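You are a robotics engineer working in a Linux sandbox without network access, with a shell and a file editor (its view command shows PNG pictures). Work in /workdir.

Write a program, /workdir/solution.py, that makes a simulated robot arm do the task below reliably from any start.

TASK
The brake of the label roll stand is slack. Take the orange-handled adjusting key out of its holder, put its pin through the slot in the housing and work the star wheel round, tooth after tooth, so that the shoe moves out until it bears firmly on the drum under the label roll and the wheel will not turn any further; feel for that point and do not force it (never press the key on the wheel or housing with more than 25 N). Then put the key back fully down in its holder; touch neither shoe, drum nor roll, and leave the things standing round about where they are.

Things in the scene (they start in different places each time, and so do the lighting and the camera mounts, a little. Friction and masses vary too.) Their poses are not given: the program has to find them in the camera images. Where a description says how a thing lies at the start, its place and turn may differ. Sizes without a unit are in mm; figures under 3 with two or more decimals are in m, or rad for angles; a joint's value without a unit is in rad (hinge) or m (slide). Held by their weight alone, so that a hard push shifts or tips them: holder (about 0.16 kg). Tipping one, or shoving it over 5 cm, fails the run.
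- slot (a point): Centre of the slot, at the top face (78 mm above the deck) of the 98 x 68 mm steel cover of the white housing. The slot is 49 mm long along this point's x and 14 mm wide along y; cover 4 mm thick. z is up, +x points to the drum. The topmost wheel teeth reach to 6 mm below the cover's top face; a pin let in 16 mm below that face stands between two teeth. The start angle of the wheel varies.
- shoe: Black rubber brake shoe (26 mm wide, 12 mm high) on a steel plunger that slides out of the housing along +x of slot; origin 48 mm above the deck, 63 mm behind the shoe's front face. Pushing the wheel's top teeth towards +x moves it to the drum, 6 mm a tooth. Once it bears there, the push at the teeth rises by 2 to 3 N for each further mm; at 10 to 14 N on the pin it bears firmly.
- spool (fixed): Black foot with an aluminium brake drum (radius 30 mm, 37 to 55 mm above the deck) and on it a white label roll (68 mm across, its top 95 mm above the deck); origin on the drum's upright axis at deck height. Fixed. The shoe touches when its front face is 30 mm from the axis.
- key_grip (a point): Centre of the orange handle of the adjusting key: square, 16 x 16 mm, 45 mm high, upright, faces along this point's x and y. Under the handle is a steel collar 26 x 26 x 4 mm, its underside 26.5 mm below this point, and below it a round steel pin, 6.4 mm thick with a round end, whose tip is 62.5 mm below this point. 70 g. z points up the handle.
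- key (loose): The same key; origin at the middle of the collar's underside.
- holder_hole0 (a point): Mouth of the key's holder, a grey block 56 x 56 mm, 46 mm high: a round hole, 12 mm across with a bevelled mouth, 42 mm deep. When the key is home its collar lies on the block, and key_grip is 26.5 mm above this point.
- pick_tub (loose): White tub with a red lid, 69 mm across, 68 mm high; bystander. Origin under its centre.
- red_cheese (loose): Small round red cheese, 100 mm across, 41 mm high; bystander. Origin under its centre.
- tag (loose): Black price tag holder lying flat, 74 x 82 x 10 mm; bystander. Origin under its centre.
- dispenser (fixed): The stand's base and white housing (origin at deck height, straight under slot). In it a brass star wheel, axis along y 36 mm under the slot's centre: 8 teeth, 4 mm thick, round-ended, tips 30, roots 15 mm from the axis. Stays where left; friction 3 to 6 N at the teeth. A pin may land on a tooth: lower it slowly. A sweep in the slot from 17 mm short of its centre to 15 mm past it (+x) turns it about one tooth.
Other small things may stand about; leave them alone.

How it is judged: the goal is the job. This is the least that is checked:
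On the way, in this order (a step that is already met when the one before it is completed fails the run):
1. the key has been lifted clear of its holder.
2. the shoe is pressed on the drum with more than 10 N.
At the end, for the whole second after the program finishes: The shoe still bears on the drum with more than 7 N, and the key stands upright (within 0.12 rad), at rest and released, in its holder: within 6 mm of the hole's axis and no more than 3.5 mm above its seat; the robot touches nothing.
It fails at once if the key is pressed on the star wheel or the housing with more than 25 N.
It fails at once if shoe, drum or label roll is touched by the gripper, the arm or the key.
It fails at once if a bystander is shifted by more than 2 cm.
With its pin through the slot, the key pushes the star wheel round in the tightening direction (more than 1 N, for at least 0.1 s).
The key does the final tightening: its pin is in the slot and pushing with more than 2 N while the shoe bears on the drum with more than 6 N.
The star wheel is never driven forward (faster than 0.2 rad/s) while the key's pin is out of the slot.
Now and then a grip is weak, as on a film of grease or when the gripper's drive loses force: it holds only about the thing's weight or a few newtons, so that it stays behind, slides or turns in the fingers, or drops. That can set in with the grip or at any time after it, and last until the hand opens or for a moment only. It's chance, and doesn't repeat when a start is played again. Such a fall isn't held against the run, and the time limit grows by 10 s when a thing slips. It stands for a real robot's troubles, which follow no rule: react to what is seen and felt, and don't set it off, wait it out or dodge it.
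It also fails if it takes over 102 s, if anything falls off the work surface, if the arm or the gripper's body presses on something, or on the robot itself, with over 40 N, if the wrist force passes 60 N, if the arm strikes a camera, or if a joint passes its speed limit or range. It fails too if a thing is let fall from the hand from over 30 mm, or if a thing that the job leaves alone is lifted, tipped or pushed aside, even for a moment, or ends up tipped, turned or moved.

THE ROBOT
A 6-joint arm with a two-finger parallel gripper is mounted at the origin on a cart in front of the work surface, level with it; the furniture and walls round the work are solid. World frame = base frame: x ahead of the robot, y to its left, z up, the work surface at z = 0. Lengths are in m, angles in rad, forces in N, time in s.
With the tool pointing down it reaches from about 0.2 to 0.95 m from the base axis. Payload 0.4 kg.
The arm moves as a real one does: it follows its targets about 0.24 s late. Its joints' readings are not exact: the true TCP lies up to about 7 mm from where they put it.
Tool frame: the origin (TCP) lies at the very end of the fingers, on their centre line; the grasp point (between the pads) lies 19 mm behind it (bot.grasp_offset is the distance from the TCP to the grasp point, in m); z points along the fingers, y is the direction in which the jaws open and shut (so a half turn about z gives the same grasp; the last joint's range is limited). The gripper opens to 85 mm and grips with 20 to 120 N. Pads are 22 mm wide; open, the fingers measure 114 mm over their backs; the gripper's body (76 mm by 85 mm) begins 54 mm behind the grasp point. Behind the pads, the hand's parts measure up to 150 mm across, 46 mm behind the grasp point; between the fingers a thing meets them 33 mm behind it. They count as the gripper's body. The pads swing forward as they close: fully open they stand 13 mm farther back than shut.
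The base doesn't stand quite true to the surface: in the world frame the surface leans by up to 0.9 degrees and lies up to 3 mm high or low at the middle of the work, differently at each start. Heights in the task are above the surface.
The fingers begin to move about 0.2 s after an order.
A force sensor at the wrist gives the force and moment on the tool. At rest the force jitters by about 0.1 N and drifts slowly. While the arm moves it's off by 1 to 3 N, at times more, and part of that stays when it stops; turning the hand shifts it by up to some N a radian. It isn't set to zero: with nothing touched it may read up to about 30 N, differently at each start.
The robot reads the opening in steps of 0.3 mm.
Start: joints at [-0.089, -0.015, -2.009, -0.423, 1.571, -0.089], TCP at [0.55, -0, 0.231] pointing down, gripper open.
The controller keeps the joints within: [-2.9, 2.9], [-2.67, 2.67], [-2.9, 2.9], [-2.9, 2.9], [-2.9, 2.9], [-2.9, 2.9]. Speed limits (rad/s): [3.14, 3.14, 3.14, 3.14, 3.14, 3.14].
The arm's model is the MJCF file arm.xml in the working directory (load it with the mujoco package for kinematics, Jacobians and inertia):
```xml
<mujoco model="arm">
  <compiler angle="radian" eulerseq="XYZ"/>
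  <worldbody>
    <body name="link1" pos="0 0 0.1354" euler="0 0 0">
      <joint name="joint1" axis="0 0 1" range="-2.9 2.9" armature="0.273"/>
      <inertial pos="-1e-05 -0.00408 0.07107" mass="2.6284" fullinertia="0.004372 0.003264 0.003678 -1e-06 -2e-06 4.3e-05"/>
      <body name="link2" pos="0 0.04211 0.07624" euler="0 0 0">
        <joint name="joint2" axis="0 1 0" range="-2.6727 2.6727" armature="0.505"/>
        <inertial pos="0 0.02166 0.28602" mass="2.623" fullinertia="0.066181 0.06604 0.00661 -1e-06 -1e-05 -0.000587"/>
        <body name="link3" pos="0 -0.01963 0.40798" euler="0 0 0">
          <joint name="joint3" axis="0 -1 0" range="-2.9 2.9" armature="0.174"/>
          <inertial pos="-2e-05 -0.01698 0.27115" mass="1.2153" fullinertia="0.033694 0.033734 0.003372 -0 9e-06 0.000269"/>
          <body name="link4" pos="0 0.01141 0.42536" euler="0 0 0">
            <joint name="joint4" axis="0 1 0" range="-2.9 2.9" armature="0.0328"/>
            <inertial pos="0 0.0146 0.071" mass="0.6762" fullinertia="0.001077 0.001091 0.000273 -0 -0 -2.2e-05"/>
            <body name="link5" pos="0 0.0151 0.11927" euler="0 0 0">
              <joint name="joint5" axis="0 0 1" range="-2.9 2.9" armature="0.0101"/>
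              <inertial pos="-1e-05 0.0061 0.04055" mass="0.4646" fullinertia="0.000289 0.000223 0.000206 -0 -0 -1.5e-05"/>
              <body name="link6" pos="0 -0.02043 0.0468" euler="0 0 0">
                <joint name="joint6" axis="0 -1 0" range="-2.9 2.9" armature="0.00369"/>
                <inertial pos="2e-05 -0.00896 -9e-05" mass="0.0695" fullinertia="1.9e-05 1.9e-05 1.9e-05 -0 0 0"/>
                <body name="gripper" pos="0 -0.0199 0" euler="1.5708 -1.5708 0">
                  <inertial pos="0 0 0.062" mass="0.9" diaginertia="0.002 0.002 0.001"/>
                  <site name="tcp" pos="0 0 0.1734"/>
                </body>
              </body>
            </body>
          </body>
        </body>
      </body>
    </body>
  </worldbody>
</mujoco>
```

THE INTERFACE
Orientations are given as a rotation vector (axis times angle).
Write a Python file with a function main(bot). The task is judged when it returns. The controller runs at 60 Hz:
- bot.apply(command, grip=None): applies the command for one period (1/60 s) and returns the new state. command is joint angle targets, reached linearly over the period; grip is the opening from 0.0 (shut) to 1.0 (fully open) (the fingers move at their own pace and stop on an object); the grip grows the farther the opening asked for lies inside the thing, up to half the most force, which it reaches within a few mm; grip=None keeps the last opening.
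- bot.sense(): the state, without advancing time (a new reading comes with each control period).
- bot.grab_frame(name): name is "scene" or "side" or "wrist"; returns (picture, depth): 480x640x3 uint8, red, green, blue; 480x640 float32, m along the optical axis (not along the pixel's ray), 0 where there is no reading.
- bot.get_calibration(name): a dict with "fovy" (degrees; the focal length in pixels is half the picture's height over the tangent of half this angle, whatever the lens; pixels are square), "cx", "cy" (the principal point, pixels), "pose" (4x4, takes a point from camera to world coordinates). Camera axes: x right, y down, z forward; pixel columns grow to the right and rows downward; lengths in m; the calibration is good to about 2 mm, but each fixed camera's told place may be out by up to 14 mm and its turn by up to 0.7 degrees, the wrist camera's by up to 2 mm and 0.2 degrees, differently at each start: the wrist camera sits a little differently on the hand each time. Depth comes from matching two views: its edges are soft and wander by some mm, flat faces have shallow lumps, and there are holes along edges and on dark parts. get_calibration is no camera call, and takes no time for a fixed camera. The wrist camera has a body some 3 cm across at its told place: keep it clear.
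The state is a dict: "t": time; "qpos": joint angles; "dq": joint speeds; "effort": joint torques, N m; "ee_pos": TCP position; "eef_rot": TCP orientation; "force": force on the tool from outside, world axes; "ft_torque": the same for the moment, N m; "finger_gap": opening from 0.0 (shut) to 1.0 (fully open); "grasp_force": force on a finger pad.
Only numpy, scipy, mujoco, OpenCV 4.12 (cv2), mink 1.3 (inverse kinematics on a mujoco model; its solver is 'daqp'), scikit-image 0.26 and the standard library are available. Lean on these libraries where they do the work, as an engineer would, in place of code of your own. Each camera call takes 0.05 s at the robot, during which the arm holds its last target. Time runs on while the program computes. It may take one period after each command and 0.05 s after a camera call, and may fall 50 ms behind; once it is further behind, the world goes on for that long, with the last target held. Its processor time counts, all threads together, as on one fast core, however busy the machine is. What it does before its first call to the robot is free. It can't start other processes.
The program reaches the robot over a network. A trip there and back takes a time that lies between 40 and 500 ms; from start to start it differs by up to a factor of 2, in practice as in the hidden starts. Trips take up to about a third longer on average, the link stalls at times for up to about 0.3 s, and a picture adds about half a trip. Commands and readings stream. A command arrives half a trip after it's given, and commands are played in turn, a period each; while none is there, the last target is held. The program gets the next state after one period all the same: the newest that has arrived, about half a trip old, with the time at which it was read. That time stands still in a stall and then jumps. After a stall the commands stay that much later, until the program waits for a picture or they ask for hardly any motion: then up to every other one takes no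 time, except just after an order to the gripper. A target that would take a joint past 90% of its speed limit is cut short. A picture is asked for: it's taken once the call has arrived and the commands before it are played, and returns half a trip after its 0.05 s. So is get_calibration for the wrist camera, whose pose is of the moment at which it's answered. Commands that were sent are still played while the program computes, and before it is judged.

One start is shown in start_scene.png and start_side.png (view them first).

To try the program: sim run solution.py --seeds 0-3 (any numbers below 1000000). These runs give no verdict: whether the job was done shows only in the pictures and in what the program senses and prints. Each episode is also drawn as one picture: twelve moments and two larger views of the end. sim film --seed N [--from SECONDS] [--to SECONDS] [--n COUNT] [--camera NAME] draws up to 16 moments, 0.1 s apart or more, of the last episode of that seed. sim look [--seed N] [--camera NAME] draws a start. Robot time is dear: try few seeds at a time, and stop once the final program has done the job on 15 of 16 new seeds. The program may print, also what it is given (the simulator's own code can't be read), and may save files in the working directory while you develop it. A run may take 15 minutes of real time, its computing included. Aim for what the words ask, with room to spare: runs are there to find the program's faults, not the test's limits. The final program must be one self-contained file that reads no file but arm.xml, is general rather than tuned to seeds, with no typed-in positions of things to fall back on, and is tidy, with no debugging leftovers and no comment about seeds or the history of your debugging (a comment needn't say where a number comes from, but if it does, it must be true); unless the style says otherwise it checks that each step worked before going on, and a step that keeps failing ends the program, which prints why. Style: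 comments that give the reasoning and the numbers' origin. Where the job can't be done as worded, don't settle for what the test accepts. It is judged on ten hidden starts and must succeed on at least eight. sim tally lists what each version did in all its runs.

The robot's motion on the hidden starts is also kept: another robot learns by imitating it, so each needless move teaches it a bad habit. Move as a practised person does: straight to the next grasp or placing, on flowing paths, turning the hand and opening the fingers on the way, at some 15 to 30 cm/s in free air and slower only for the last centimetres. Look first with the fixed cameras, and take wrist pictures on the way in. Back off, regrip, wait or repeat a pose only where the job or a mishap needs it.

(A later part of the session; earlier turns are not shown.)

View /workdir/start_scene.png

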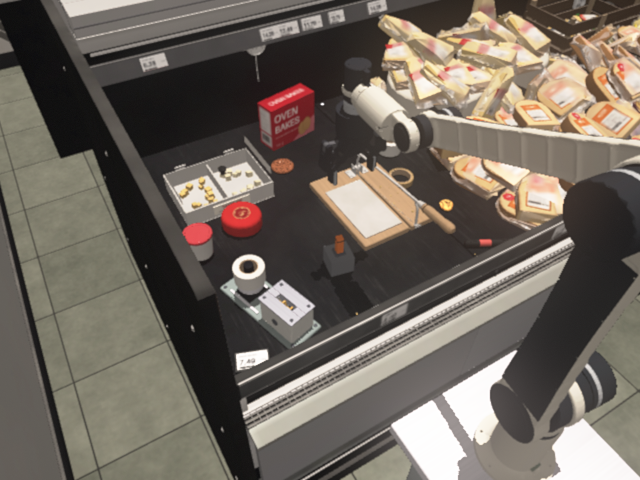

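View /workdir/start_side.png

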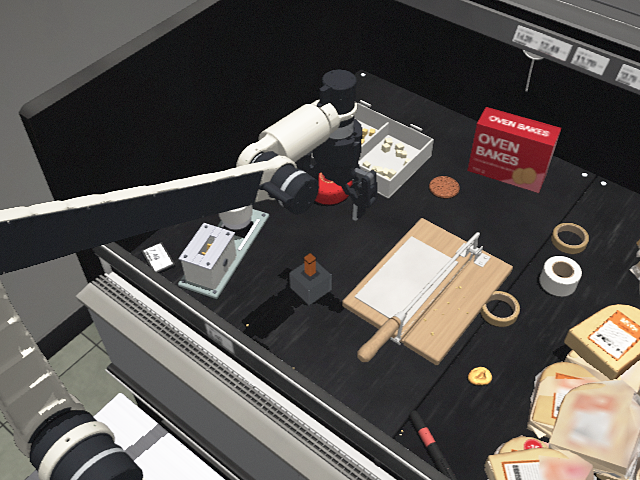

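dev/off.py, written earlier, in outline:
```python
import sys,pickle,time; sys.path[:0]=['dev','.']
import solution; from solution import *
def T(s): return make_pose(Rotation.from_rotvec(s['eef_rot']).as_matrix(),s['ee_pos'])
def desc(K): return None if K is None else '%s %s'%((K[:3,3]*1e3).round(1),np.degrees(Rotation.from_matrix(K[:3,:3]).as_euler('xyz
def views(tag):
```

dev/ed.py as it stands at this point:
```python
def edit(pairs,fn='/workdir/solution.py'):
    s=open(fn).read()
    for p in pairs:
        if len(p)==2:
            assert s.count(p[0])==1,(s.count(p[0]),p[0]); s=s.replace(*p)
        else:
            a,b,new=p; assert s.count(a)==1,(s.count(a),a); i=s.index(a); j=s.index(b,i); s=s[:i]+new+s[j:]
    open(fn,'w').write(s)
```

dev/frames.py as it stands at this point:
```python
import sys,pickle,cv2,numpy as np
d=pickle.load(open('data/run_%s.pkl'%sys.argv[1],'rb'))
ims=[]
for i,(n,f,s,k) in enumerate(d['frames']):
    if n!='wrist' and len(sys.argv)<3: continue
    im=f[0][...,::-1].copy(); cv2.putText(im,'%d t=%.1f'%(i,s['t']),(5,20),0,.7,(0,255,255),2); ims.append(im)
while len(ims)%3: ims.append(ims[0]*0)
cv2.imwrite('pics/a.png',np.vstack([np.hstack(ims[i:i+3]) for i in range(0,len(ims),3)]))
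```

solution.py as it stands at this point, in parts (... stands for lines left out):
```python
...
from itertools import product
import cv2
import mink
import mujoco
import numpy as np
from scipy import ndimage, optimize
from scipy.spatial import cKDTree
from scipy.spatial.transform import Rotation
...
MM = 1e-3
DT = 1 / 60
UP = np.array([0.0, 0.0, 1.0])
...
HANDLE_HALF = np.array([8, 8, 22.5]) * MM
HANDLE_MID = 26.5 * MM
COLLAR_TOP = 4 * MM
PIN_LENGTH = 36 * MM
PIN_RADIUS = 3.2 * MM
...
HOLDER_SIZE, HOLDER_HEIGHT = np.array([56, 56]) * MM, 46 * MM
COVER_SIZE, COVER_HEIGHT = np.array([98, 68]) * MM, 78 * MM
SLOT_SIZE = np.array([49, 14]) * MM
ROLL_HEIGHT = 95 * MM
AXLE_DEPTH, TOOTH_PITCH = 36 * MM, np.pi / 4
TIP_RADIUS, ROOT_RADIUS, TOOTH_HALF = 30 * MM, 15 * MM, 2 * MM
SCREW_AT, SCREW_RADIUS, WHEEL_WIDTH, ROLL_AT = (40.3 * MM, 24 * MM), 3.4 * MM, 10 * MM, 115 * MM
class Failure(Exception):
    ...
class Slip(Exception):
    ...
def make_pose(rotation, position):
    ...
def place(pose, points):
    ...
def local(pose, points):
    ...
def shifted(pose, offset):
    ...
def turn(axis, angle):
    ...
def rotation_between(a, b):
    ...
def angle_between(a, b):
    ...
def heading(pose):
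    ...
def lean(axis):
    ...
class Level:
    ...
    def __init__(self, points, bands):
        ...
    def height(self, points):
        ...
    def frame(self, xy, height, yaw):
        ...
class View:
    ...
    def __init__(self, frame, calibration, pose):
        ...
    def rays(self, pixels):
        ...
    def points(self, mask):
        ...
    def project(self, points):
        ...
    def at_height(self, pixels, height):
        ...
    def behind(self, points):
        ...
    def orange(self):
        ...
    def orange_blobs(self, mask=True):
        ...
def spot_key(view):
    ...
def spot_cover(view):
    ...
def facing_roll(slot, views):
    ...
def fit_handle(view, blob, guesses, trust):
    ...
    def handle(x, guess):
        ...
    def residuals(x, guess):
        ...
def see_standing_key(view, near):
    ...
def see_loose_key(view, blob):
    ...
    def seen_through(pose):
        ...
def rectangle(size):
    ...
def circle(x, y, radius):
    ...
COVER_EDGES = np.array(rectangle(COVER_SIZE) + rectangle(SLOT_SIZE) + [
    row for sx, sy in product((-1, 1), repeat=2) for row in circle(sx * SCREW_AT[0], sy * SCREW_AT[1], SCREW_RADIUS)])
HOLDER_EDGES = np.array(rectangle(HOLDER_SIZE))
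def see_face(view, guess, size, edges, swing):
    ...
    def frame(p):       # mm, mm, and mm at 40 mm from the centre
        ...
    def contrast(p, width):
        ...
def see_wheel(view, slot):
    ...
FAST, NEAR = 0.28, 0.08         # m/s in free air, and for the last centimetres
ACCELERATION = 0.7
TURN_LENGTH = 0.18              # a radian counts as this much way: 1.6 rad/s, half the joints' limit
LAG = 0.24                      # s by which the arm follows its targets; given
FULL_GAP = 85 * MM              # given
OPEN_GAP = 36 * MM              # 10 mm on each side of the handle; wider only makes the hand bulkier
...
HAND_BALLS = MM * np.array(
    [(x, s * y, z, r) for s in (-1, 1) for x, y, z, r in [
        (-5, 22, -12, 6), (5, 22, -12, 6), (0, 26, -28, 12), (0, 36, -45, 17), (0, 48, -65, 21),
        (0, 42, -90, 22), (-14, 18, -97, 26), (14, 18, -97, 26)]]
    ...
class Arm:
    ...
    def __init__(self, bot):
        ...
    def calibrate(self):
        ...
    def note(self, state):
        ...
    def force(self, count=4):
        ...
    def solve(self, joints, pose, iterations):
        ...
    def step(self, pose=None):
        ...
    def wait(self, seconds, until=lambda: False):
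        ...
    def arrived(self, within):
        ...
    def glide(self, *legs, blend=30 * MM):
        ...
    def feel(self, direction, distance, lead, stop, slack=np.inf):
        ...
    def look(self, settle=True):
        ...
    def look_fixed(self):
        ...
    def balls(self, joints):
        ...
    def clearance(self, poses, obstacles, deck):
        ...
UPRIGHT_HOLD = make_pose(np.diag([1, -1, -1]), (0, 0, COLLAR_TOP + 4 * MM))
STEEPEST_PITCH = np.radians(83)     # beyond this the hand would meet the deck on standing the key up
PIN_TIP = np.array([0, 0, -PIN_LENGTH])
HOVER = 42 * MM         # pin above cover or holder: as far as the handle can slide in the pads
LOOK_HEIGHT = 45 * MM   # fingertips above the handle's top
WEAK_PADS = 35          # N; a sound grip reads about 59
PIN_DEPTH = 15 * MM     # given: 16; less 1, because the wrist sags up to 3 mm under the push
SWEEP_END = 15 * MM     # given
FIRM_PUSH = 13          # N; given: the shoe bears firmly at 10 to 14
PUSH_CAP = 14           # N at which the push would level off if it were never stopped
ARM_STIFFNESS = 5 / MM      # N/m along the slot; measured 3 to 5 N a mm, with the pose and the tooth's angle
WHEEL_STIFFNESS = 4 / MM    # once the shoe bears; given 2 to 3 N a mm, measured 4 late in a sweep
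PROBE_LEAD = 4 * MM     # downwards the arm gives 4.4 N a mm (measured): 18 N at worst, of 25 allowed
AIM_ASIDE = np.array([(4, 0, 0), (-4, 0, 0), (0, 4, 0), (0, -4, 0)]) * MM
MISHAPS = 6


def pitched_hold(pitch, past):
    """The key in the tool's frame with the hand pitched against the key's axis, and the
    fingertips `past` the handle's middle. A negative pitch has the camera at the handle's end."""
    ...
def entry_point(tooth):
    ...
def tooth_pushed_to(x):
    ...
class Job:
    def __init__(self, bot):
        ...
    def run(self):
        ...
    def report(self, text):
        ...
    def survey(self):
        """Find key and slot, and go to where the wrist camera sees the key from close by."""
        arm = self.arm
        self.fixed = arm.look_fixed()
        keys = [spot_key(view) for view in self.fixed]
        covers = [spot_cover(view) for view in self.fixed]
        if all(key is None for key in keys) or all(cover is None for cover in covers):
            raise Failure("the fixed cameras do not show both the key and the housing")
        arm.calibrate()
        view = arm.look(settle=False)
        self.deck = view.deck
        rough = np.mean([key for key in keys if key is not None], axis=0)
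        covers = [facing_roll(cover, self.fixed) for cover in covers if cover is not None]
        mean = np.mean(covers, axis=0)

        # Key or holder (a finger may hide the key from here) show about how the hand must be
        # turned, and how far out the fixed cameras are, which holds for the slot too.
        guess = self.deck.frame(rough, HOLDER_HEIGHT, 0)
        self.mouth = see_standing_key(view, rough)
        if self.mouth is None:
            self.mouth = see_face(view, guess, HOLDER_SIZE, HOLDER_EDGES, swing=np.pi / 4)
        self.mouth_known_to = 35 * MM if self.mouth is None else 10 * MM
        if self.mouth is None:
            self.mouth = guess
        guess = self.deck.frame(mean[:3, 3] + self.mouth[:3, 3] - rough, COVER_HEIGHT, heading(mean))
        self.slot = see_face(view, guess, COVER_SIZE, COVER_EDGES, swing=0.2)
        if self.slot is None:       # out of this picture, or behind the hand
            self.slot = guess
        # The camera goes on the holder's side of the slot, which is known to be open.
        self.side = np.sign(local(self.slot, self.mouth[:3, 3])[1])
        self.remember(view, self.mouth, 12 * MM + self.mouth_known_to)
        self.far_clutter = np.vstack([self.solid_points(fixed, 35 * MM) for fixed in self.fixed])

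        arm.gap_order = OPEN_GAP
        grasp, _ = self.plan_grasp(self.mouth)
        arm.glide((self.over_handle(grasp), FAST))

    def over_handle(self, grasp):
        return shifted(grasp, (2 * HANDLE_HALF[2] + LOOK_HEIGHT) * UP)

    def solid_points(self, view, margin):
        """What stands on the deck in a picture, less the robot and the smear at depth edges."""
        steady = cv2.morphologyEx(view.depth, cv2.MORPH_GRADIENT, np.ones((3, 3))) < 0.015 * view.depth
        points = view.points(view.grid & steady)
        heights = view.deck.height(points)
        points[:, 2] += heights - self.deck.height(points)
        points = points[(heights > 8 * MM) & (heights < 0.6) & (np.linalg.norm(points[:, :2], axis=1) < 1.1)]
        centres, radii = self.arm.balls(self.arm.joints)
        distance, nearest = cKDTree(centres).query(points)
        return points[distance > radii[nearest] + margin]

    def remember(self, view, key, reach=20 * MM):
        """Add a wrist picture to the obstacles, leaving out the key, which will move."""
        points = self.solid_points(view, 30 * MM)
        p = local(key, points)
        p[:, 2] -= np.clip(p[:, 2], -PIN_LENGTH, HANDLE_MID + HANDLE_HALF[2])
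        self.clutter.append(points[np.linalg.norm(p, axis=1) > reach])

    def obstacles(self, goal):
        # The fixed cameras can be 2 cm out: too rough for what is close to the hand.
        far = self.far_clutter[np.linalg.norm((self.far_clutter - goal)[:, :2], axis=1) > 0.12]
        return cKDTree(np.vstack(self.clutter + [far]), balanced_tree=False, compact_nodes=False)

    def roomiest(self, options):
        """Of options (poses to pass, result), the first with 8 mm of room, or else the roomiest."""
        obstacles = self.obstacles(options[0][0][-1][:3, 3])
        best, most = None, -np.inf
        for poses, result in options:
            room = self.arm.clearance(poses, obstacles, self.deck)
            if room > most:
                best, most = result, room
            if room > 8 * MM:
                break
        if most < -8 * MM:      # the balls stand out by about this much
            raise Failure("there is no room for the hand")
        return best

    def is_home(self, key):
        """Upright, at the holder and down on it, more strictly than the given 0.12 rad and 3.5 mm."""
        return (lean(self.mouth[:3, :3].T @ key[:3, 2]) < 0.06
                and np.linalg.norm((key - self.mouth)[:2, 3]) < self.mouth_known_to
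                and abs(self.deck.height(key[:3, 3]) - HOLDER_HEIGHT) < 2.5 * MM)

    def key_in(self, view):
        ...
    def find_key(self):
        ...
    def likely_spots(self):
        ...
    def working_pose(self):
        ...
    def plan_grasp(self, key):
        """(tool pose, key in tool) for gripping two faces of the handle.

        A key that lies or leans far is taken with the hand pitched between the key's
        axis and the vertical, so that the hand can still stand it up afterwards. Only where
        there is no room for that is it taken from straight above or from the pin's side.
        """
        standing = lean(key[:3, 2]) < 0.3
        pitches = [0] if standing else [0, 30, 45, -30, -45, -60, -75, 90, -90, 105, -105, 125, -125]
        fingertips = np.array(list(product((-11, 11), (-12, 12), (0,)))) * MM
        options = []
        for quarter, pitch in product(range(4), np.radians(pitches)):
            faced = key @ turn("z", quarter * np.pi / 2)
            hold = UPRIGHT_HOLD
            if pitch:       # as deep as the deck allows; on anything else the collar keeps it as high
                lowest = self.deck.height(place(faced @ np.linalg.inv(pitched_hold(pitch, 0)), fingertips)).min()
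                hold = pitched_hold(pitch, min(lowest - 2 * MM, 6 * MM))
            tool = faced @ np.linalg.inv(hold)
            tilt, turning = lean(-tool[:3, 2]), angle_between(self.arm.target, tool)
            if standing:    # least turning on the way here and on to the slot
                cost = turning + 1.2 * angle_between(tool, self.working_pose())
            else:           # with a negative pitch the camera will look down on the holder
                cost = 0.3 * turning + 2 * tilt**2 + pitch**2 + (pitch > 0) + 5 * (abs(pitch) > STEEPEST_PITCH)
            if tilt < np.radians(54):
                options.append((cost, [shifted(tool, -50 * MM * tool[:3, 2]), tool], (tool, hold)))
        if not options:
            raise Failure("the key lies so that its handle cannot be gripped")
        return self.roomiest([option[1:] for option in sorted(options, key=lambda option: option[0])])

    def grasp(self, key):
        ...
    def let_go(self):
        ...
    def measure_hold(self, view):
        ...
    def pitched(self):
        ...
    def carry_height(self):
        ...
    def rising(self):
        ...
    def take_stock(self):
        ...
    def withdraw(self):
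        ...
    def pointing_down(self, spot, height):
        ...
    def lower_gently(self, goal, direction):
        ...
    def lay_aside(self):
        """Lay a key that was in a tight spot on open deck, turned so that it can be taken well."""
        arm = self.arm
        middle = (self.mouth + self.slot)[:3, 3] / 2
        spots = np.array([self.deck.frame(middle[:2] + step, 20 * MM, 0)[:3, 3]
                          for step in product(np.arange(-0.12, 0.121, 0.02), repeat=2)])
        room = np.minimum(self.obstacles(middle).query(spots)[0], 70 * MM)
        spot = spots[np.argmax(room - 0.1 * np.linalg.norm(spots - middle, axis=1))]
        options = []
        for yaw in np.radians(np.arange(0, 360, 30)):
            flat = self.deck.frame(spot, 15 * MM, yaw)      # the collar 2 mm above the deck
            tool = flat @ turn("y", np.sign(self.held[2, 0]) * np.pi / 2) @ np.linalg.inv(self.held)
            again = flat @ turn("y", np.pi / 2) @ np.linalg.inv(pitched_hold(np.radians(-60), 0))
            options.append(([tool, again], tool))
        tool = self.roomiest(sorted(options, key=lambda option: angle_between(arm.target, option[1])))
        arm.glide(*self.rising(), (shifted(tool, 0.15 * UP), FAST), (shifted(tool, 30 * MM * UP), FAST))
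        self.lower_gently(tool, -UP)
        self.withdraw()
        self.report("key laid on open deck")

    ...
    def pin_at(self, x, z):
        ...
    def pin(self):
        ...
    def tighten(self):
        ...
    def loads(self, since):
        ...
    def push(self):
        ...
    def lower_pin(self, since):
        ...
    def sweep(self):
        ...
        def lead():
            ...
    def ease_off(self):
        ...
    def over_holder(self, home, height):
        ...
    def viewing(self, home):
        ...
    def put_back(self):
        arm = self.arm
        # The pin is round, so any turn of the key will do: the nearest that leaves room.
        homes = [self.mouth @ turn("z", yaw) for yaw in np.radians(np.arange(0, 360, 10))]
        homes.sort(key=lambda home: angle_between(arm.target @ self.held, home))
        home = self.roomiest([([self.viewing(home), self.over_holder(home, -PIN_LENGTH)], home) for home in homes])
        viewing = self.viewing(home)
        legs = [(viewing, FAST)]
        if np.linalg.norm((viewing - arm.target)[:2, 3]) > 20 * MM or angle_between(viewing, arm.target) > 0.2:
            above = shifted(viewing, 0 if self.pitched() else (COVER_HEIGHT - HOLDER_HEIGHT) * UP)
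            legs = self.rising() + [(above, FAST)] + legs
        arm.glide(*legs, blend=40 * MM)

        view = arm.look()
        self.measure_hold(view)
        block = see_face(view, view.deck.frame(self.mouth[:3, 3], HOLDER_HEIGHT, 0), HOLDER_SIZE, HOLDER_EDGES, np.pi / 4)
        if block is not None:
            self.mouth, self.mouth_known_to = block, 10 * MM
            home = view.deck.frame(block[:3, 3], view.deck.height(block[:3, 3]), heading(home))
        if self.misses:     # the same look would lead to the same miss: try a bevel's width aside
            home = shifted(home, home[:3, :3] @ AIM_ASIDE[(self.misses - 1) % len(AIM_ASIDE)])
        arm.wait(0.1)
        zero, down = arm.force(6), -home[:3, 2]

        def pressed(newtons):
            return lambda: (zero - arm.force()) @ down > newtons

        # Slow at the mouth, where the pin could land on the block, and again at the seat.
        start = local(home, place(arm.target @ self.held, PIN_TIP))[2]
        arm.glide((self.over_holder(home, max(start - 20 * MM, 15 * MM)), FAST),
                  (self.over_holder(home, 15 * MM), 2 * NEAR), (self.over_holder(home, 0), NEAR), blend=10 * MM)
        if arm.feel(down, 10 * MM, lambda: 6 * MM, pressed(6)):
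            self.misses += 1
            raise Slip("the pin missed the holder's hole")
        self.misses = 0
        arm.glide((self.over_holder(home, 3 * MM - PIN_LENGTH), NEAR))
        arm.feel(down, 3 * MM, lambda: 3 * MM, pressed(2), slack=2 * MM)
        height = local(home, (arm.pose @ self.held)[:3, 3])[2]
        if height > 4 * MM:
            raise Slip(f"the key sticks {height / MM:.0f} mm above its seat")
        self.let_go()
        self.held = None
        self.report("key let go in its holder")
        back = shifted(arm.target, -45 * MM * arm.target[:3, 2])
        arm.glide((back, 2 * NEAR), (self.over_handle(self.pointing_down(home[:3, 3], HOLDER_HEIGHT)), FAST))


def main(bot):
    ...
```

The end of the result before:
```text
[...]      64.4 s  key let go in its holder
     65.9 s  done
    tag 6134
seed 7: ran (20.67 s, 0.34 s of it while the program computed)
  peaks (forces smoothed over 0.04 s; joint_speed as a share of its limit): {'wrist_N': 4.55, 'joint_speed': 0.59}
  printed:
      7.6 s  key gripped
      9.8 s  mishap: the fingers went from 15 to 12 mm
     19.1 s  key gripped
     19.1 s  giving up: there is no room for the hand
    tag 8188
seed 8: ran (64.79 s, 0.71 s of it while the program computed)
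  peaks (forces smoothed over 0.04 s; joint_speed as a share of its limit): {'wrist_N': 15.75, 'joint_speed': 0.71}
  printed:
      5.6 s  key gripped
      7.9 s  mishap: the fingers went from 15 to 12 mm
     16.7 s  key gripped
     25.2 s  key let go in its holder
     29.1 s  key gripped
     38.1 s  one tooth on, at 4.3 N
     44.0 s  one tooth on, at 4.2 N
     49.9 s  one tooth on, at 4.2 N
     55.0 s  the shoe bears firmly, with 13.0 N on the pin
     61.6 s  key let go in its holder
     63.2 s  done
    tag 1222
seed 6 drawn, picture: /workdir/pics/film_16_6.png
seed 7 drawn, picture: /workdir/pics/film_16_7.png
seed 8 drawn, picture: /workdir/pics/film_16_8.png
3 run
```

```bash
cd /workdir; python dev/frames.py 8188; cp data/run_8188.pkl data/run_drop3.pkl; sim film --seed 6 --from 11 --to 39 --n 16 --camera side
```

View /workdir/pics/a.png

```text
picture: /workdir/pics/part_0_6.png
```

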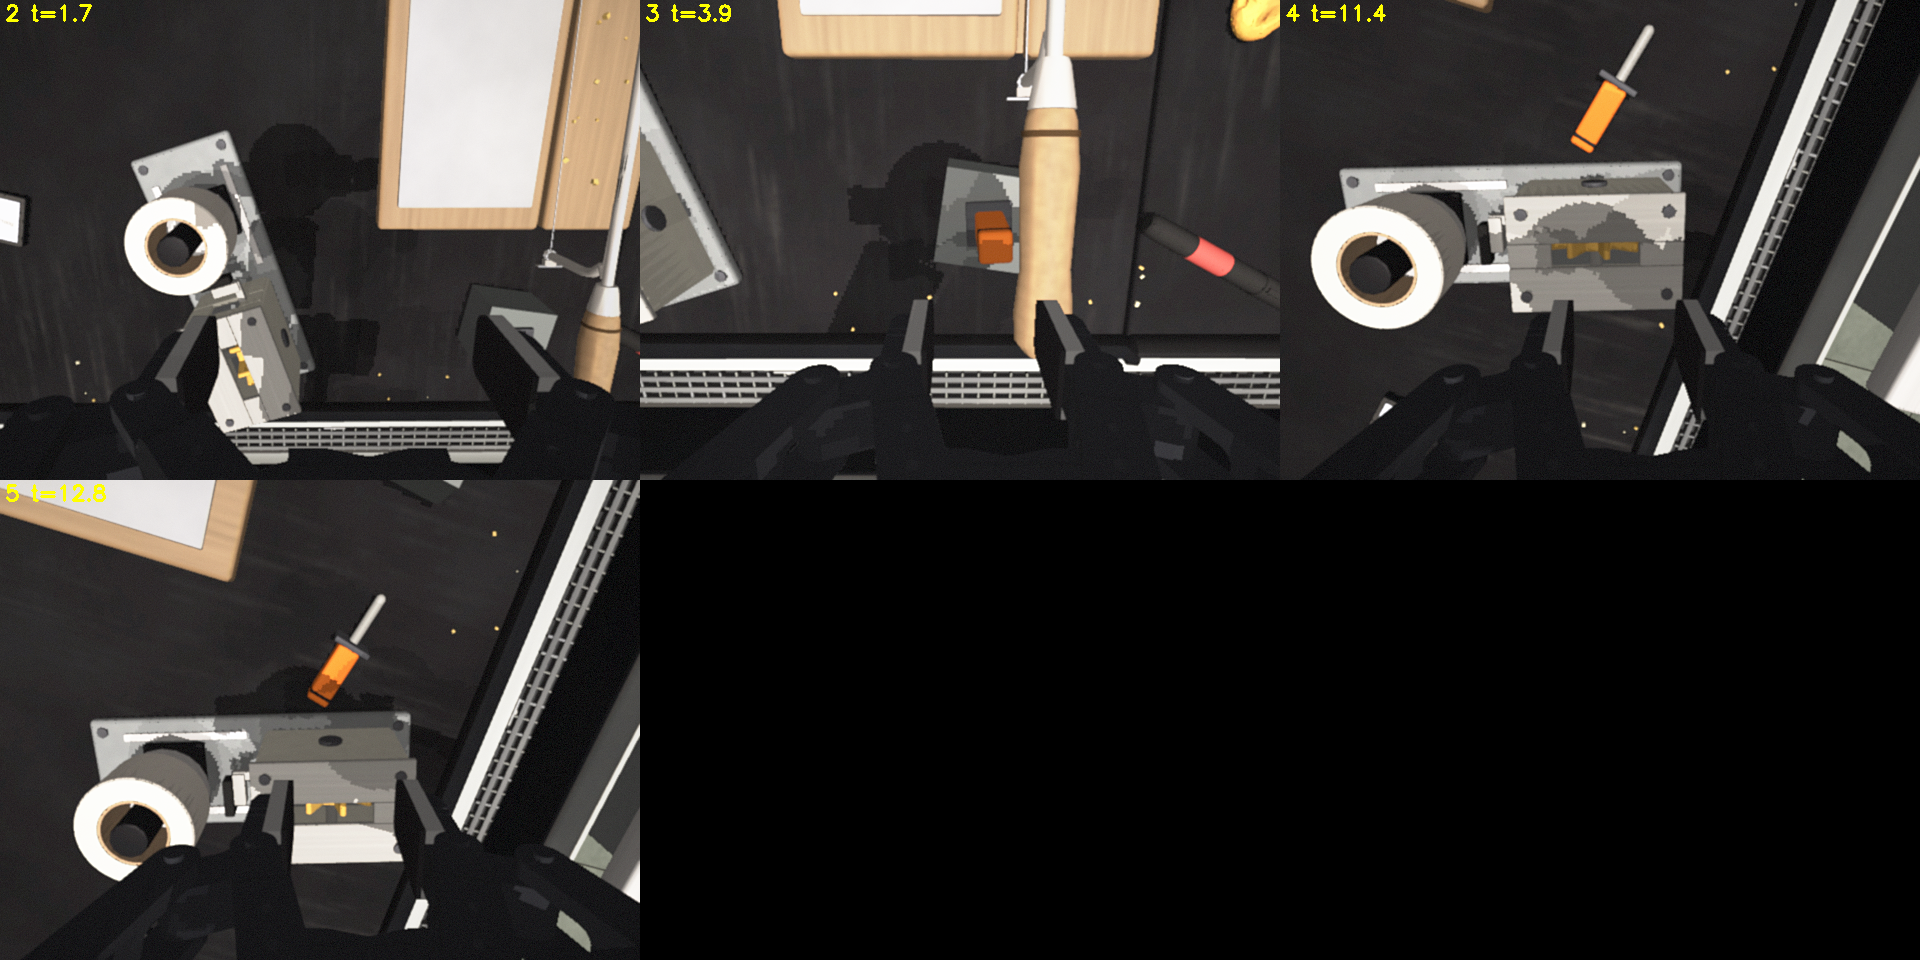

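```bash
cd /workdir; cat > dev/t5.py <<'E'
from off import *
d,V,S=views('drop3'); v=V[3]; K=see_standing_key(v,S[3][:3,3]); print(desc(K), desc(S[3]), v.deck.abc)
p=v.points(v.hsv[...,2]>120); p=p[(v.deck.height(p)>.1)&(p[:,0]>.37)]
for x in np.arange(.39,.53,.02):
    q=p[abs(p[:,0]-x)<.005]
    if len(q): print(round(x,2),np.percentile(q[:,1],[2,98]),np.percentile(v.deck.height(q),[50,98]))
L=d['log']; i=[k for k,l in enumerate(L) if l[2]['grasp_force']>30][0]; print(desc(T(L[i][2])))
E
python dev/t5.py; sim film --seed 7 --from 3 --to 9 --n 9 --camera side;  sim film --seed 7 --from 3 --to 9 --n 9 --camera scene
```

View /workdir/pics/part_0_6.png

```text
[ 433.9 -155.8   46.4] [ 0.5 -0.   3.2] [ 422.1 -148.3  145.1] [-179.3   -0.6    0.2] [ 0.011  0.012 -0.002]
0.39 [-0.24 -0.08] [0.118 0.131]
0.41 [-0.187 -0.163] [0.13  0.154]
0.43 [-0.184 -0.165] [0.129 0.148]
0.45 [-0.184 -0.164] [0.127 0.13 ]
0.47 [-0.185 -0.163] [0.127 0.129]
0.49 [-0.183 -0.166] [0.123 0.126]
0.51 [-0.181 -0.167] [0.119 0.121]
0.53 [-0.178 -0.171] [0.113 0.116]
[ 433.8 -157.5   55.2] [ 179.3    0.8 -177.1]
picture: /workdir/pics/part_1_7.png
picture: /workdir/pics/part_2_7.png
```

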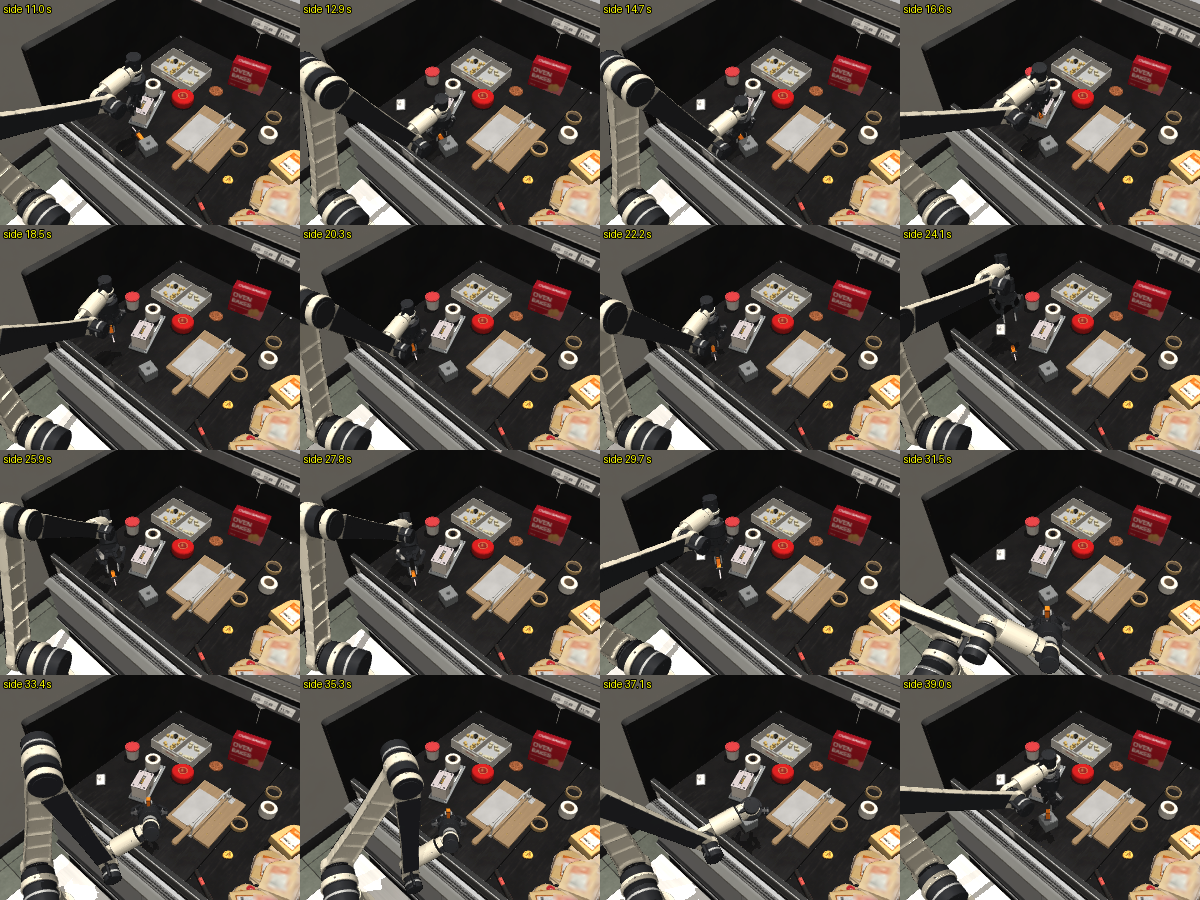

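```bash
cd /workdir; python - <<'E'
import sys; sys.path.insert(0,'dev')
from ed import edit
edit([
("    def solid_points","    def obstacles",'''    def solid_points(self, view):
        """What stands on the deck in a picture, less the robot and the smear at depth edges."""
        steady = cv2.morphologyEx(view.depth, cv2.MORPH_GRADIENT, np.ones((3, 3))) < 0.015 * view.depth
        points = view.points(view.grid & steady)
        heights = view.deck.height(points)
        points[:, 2] += heights - self.deck.height(points)
        points = points[(heights > 8 * MM) & (heights < 0.6) & (np.linalg.norm(points[:, :2], axis=1) < 1.1)]
        centres, radii = self.arm.balls(self.arm.joints)
        distance, nearest = cKDTree(centres).query(points)
        # The margin covers wide open fingers and the fixed cameras' errors.
        return points[(distance > radii[nearest] + 35 * MM) | (points[:, 2] < self.arm.target[2, 3] - 5 * MM)]

    def remember(self, view, key, reach=20 * MM):
        """Add a wrist picture to the obstacles, leaving out the key, which will move."""
        points = self.solid_points(view)
        x, y, z = local(key, points).T
        on_key = (np.hypot(x, y) < reach) & (z > -PIN_LENGTH - 6 * MM) & (z < HANDLE_MID + HANDLE_HALF[2] + 6 * MM)
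        self.clutter.append(points[~on_key])

'''),
("self.solid_points(fixed, 35 * MM)","self.solid_points(fixed)"),
("    def roomiest","    def is_home",'''    def roomiest(self, options, least):
        """Of options (poses to pass, result), the first with 8 mm of room, or else the roomiest,
        provided that it has more than `least`."""
        obstacles = self.obstacles(options[0][0][-1][:3, 3])
        best, most = None, -np.inf
        for poses, result in options:
            room = self.arm.clearance(poses, obstacles, self.deck)
            if room > most + 3 * MM:        # a later option must be worth its detour
                best, most = result, room
            if room > 8 * MM:
                break
        if most <= least:
            raise Failure("there is no room for the hand")
        return best

'''),
("        return self.roomiest([option[1:] for option in sorted(options, key=lambda option: option[0])])",
 "        options.sort(key=lambda option: option[0])\n        return self.roomiest([option[1:] for option in options], -np.inf if standing else TIGHT_FIT)"),
("angle_between(arm.target, option[1])))","angle_between(arm.target, option[1])), TIGHT_FIT)"),
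("        homes.sort(","        viewing = self.viewing(home)",'''        # A pitched hand leaning towards the base would bring the wrist down low over the cart.
        homes.sort(key=lambda home: angle_between(arm.target @ self.held, home)
                   + 4 * max(0, self.over_holder(home, 0)[0, 2]) * self.pitched())
        home = self.roomiest([([self.viewing(home), self.over_holder(home, -PIN_LENGTH)], home) for home in homes],
                             TIGHT_FIT if self.pitched() else -np.inf)
'''),
("AIM_ASIDE = ","TIGHT_FIT = -8 * MM     # least room for a leaning hand: the balls stand out by about this much\nAIM_ASIDE = "),
])
E
cat > dev/replay.py <<'E'
from off import *
class Fake:
    """Replays recorded pictures; the arm tracks perfectly."""
    def __init__(s,d): s.d=d; s.k=0; s.st=dict(d['frames'][0][2]); s.c=mink.Configuration(mujoco.MjModel.from_xml_path('arm.xml'))
    def sense(s): return s.st
    def get_calibration(s,n): return s.d['cal'][n][0]
    def grab_frame(s,n):
        m,f,st,_=s.d['frames'][s.k]; s.k+=1; assert m==n; s.st=dict(st); return f
    def apply(s,q,grip=None):
        s.c.update(q); M=s.c.get_transform_frame_to_world('tcp','site').as_matrix()
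        s.st=dict(s.st,qpos=q,t=s.st['t']+DT,ee_pos=M[:3,3],eef_rot=Rotation.from_matrix(M[:3,:3]).as_rotvec(),finger_gap=max(grip,15.2/85),grasp_force=59*(grip==0)); return s.st
if __name__=='__main__':
  for tag in sys.argv[1:]:
    d=pickle.load(open('data/run_%s.pkl'%tag,'rb')); j=Job(Fake(d)); cl=j.arm.clearance
    def c2(p,o,k):
        r=cl(p,o,k); print('    %.0f/%.0f:%.0f'%(np.degrees(heading(p[-1])),np.degrees(lean(-p[-1][:3,2])),r*1e3),end=''); return r
    j.arm.clearance=c2; print(tag)
    t=time.time(); j.survey(); print('\n survey',desc(j.arm.target),'slot',desc(j.slot),'final',desc(d['extra']['slot']))
    j.grasp(j.find_key()); print(' grasp',desc(j.arm.target))
    if tag.startswith('drop'):
        j.arm.glide(*j.rising()); j.arm.glide((T(d['frames'][4][2]),FAST)); j.withdraw(); j.grasp(j.find_key()); print(desc(j.arm.target),np.degrees(angle_between(j.held,UPRIGHT_HOLD)))
        try: j.lay_aside() if angle_between(j.held,UPRIGHT_HOLD)>STEEPEST_PITCH else j.put_back()
        except (IndexError,Failure) as e: print('\n',repr(e),desc(j.arm.target))
E
OMP_NUM_THREADS=1 python dev/replay.py drop3 drop2 4880 6960 1222 4377
```

```text
drop3
    -0/1:-12    -90/1:-12    90/1:-12    180/1:-inf
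 survey [ 421.5 -149.5  144.8] [-179.2   -0.6   -0. ] slot [425.7  70.6  81.6] [ 0.5 -0.9 17.7] final [425.7  70.6  81.6] [ 0.5 -0.9 17.5]
    3/1:-12    -87/1:-12    93/1:-12    -177/1:-12  5.1 s  key gripped
 grasp [ 433.3 -157.4   54.5] [-179.4   -0.7    3. ]
    73/35:-24    74/20:-17    71/50:-28    -109/50:-28    75/6:-17    -105/6:-17    75/11:-16    -105/11:-16    77/30:-13    -103/30:-13
Traceback (most recent call last):
  File "/workdir/dev/replay.py", line 21, in <module>
    j.arm.glide(*j.rising()); j.arm.glide((T(d['frames'][4][2]),FAST)); j.withdraw(); j.grasp(j.find_key()); print(desc(j.arm.target),np.degrees(angle_between(j.held,UPRIGHT_HOLD)))
                                                                                      ~~~~~~~^^^^^^^^^^^^^^
  File "/workdir/solution.py", line 830, in grasp
    tool, hold = self.plan_grasp(key)
                 ~~~~~~~~~~~~~~~^^^^^
  File "/workdir/solution.py", line 823, in plan_grasp
    return self.roomiest([option[1:] for option in options], -np.inf if standing else TIGHT_FIT)
           ~~~~~~~~~~~~~^^^^^^^^^^^^^^^^^^^^^^^^^^^^^^^^^^^^^^^^^^^^^^^^^^^^^^^^^^^^^^^^^^^^^^^^
  File "/workdir/solution.py", line 736, in roomiest
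    raise Failure("there is no room for the hand")
solution.Failure: there is no room for the hand
```

```bash
cd /workdir; python - <<'E'
s=open('dev/replay.py').read()
s=s.replace("r*1e3),end=''); return r","r*1e3),end='')\n        if r<0 and r>-1:\n            c,rad=j.arm.balls(j.arm.trial); dd,ii=o.query(c); b=np.argmin(dd-rad); print(' ball',b,rad[b],round((dd-rad)[b]*1e3),o.data[ii[b]],'deck',round((k.height(c)-rad).min()*1e3))\n        return r")
open('dev/replay.py','w').write(s)
E
OMP_NUM_THREADS=1 python dev/replay.py drop3 2>&1 | head -40
```

```text
drop3
    -0/1:-12 ball 20 0.06 -12 [0.027 0.084 0.222] deck 60
    -90/1:-12 ball 20 0.06 -12 [0.027 0.084 0.222] deck 60
    90/1:-12 ball 20 0.06 -12 [0.027 0.084 0.222] deck 60
    180/1:-inf
 survey [ 421.5 -149.5  144.8] [-179.2   -0.6   -0. ] slot [425.7  70.6  81.6] [ 0.5 -0.9 17.7] final [425.7  70.6  81.6] [ 0.5 -0.9 17.5]
    3/1:-12 ball 20 0.06 -12 [0.027 0.084 0.222] deck 60
    -87/1:-12 ball 4 0.021 -12 [ 0.48  -0.164  0.119] deck 60
    93/1:-12 ball 12 0.021 -12 [ 0.48  -0.164  0.119] deck 60
    -177/1:-12 ball 20 0.06 -12 [0.027 0.084 0.222] deck 60
  5.1 s  key gripped
 grasp [ 433.3 -157.4   54.5] [-179.4   -0.7    3. ]
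    73/35:-24 ball 15 0.026000000000000002 -24 [0.476 0.065 0.084] deck 9
    74/20:-17 ball 20 0.06 -17 [0.    0.085 0.208] deck 9
    71/50:-28 ball 53 0.06 -28 [0.493 0.132 0.099] deck 7
    -109/50:-28 ball 53 0.06 -28 [0.493 0.132 0.099] deck 7
    75/6:-17 ball 20 0.06 -17 [0.    0.085 0.208] deck 9
    -105/6:-17 ball 20 0.06 -17 [0.    0.085 0.208] deck 9
    75/11:-16 ball 20 0.06 -16 [0.    0.085 0.208] deck 8
    -105/11:-16 ball 20 0.06 -16 [0.    0.085 0.208] deck 8
    77/30:-13 ball 20 0.06 -13 [0.005 0.084 0.222] deck 9
    -103/30:-13 ball 20 0.06 -13 [0.005 0.084 0.222] deck 9
Traceback (most recent call last):
  File "/workdir/dev/replay.py", line 24, in <module>
    j.arm.glide(*j.rising()); j.arm.glide((T(d['frames'][4][2]),FAST)); j.withdraw(); j.grasp(j.find_key()); print(desc(j.arm.target),np.degrees(angle_between(j.held,UPRIGHT_HOLD)))
                                                                                      ~~~~~~~^^^^^^^^^^^^^^
  File "/workdir/solution.py", line 830, in grasp
    tool, hold = self.plan_grasp(key)
                 ~~~~~~~~~~~~~~~^^^^^
  File "/workdir/solution.py", line 823, in plan_grasp
    return self.roomiest([option[1:] for option in options], -np.inf if standing else TIGHT_FIT)
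           ~~~~~~~~~~~~~^^^^^^^^^^^^^^^^^^^^^^^^^^^^^^^^^^^^^^^^^^^^^^^^^^^^^^^^^^^^^^^^^^^^^^^^
  File "/workdir/solution.py", line 736, in roomiest
    raise Failure("there is no room for the hand")
solution.Failure: there is no room for the hand
```

```bash
cd /workdir; python - <<'E'
import sys; sys.path.insert(0,'dev')
from ed import edit
edit([
("    def solid_points","    def remember",'''    def solid_points(self, view, on_hand):
        """What stands on the deck in a picture, less the robot and the smear at depth edges."""
        steady = cv2.morphologyEx(view.depth, cv2.MORPH_GRADIENT, np.ones((3, 3))) < 0.015 * view.depth
        points = view.points(view.grid & steady)
        heights, out = view.deck.height(points), np.linalg.norm(points[:, :2], axis=1)
        points[:, 2] += heights - self.deck.height(points)
        # Within the arm's given reach, and below its forearm.
        points = points[(heights > 8 * MM) & (heights < 0.33) & (out > 0.2) & (out < 0.95)]
        centres, radii = self.arm.balls(self.arm.joints)
        distance, nearest = cKDTree(centres).query(points)
        apart = distance > radii[nearest] + 35 * MM     # covers wide open fingers and the cameras' errors
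        return points[apart | (on_hand & (points[:, 2] < self.arm.target[2, 3] - 5 * MM))]

'''),
("self.solid_points(fixed)","self.solid_points(fixed, on_hand=False)"),
("self.solid_points(view)","self.solid_points(view, on_hand=True)"),
])
E
OMP_NUM_THREADS=1 python dev/replay.py drop3 drop2 4880 6960 1222 4377 2>&1
```

```text
drop3
    -0/1:4    -90/1:-8 ball 4 0.021 -8 [ 0.469 -0.163  0.12 ] deck 60
    90/1:-8 ball 12 0.021 -8 [ 0.469 -0.163  0.12 ] deck 60
    180/1:-inf
 survey [ 421.5 -149.5  144.8] [-179.2   -0.6   -0. ] slot [425.7  70.6  81.6] [ 0.5 -0.9 17.7] final [425.7  70.6  81.6] [ 0.5 -0.9 17.5]
    3/1:-7 ball 14 0.026000000000000002 -6 [ 0.427 -0.175  0.132] deck 60
    -87/1:-12 ball 4 0.021 -12 [ 0.48  -0.164  0.119] deck 60
    93/1:-12 ball 12 0.021 -12 [ 0.48  -0.164  0.119] deck 60
    -177/1:-7 ball 7 0.026000000000000002 -6 [ 0.427 -0.175  0.132] deck 60
  5.1 s  key gripped
 grasp [ 433.3 -157.4   54.5] [-179.4   -0.7    3. ]
    73/35:-24 ball 15 0.026000000000000002 -24 [0.476 0.065 0.084] deck 9
    74/20:-13 ball 7 0.026000000000000002 -13 [0.438 0.055 0.083] deck 9
    71/50:-28 ball 53 0.06 -28 [0.493 0.132 0.099] deck 7
    -109/50:-28 ball 53 0.06 -28 [0.493 0.132 0.099] deck 7
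    75/6:-17 ball 4 0.021 -17 [0.397 0.027 0.069] deck 9
    -105/6:-17 ball 12 0.021 -17 [0.397 0.027 0.069] deck 9
    75/11:-4 ball 4 0.021 -4 [0.394 0.025 0.073] deck 8
    -105/11:-4 ball 12 0.021 -4 [0.394 0.025 0.073] deck 8
    77/30:9 17.0 s  key gripped
[447.6   5.9  11.5] [176.2 -30.3  76.8] 125.00000000000001
    60/29:-18 ball 19 0.024 -18 [0.526 0.105 0.108] deck 17
    90/29:-12 ball 7 0.026000000000000002 -12 [0.432 0.039 0.083] deck 17
    30/29:-21 ball 4 0.021 3 [0.475 0.05  0.081] deck 17
    119/30:-13 ball 15 0.026000000000000002 -13 [0.42  0.041 0.083] deck 17
    1/29:-31 ball 11 0.017 22 [ 0.527 -0.083  0.028] deck 17
    149/30:-inf    -29/30:-35 ball 12 0.021 14 [ 0.463 -0.136  0.048] deck 17
    179/31:-inf    -59/30:-24 ball 53 0.06 -14 [ 0.495 -0.161  0.124] deck 17
    -150/31:-inf    -90/31:-25 ball 16 0.044 -25 [ 0.437 -0.151  0.125] deck 17
    -120/31:-inf
 Failure('there is no room for the hand') [447.6   5.9  11.5] [176.2 -30.3  76.8]
drop2
    -27/0:13
 survey [465.2  -2.6 152. ] [180.    0.4 -27.1] slot [578.4 129.9  86.2] [ 0.4  0.2 19.6] final [570.9 131.1  86.4] [ 0.4  0.2 19.2]
    -29/0:13  4.6 s  key gripped
 grasp [464.5  -2.6  61.8] [-179.8    0.4  -28.9]
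    40/36:-25 ball 15 0.026000000000000002 -25 [0.558 0.144 0.087] deck 9
    41/21:-14 ball 12 0.021 -14 [0.546 0.085 0.075] deck 9
    39/51:-25 ball 16 0.044 -25 [0.576 0.165 0.086] deck 7
    -141/51:-inf    41/7:-7 ball 12 0.021 -7 [0.543 0.088 0.084] deck 8
    -139/7:-7 ball 4 0.021 -7 [0.543 0.088 0.084] deck 8
    42/9:8    -138/9:8    43/29:-24 ball 45 0.06 -24 [0.308 0.049 0.119] deck 9
    -137/29:-24 ball 45 0.06 -24 [0.308 0.049 0.119] deck 9
 13.7 s  key gripped
[497.5 110.9  12.5] [177.6  -8.8  41.8] 105.00000000000001
    30/30:-13 ball 7 0.026000000000000002 -13 [0.53  0.144 0.088] deck 17
    60/30:-14 ball 12 0.021 -14 [0.533 0.113 0.086] deck 17
    0/30:-13 ball 7 0.026000000000000002 -13 [0.552 0.101 0.087] deck 17
    90/30:-5 ball 12 0.021 -5 [0.524 0.143 0.086] deck 17
    -30/30:-14 ball 4 0.021 -14 [0.54  0.094 0.086] deck 17
    120/30:12 18.2 s  key laid on open deck
4880
    -6/0:-10 ball 12 0.021 -10 [ 0.454 -0.162  0.127] deck 60
    -96/0:13
 survey [ 454.6 -104.6  148.4] [179.6   0.1 -95.9] slot [511.2 156.4  82.4] [ 0.3  0.3 35.8] final [512.9 158.3  82.1] [ 0.4  0.2 36. ]
    -103/0:13  5.1 s  key gripped
 grasp [ 454.7 -103.8   58.6] [ 179.7   -0.  -103.3]
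6960
    -84/0:13
 survey [450.8   8.4 148.6] [179.8   0.  -83.8] slot [464.2 160.1  82.8] [ 0.1  0.2 18.1] final [464.4 161.8  82.7] [ 0.2  0.1 18.1]
    -79/0:13  4.6 s  key gripped
 grasp [452.1  10.5  59.1] [179.9   0.1 -78.9]
1222
    -16/0:13
 survey [443.8 -10.4 148.2] [179.9  -0.3 -16. ] slot [527.3 223.5  81.9] [-0.   0.  20.5] final [528.3 226.1  81.7] [ 0.2  0.1 20.6]
    -16/0:12  5.0 s  key gripped
 grasp [441.6  -9.8  56.4] [180.   -0.1 -15.8]
4377
    3/1:13
 survey [489.7  54.7 144.2] [-179.6   -1.3    2.6] slot [484.2 198.   79.5] [-0.2 -1.2 32.1] final [484.2 201.4  78.9] [-0.2 -1.3 31.4]
    2/1:12  3.6 s  key gripped
 grasp [489.3  55.3  53.1] [-179.6   -1.2    2.3]
```

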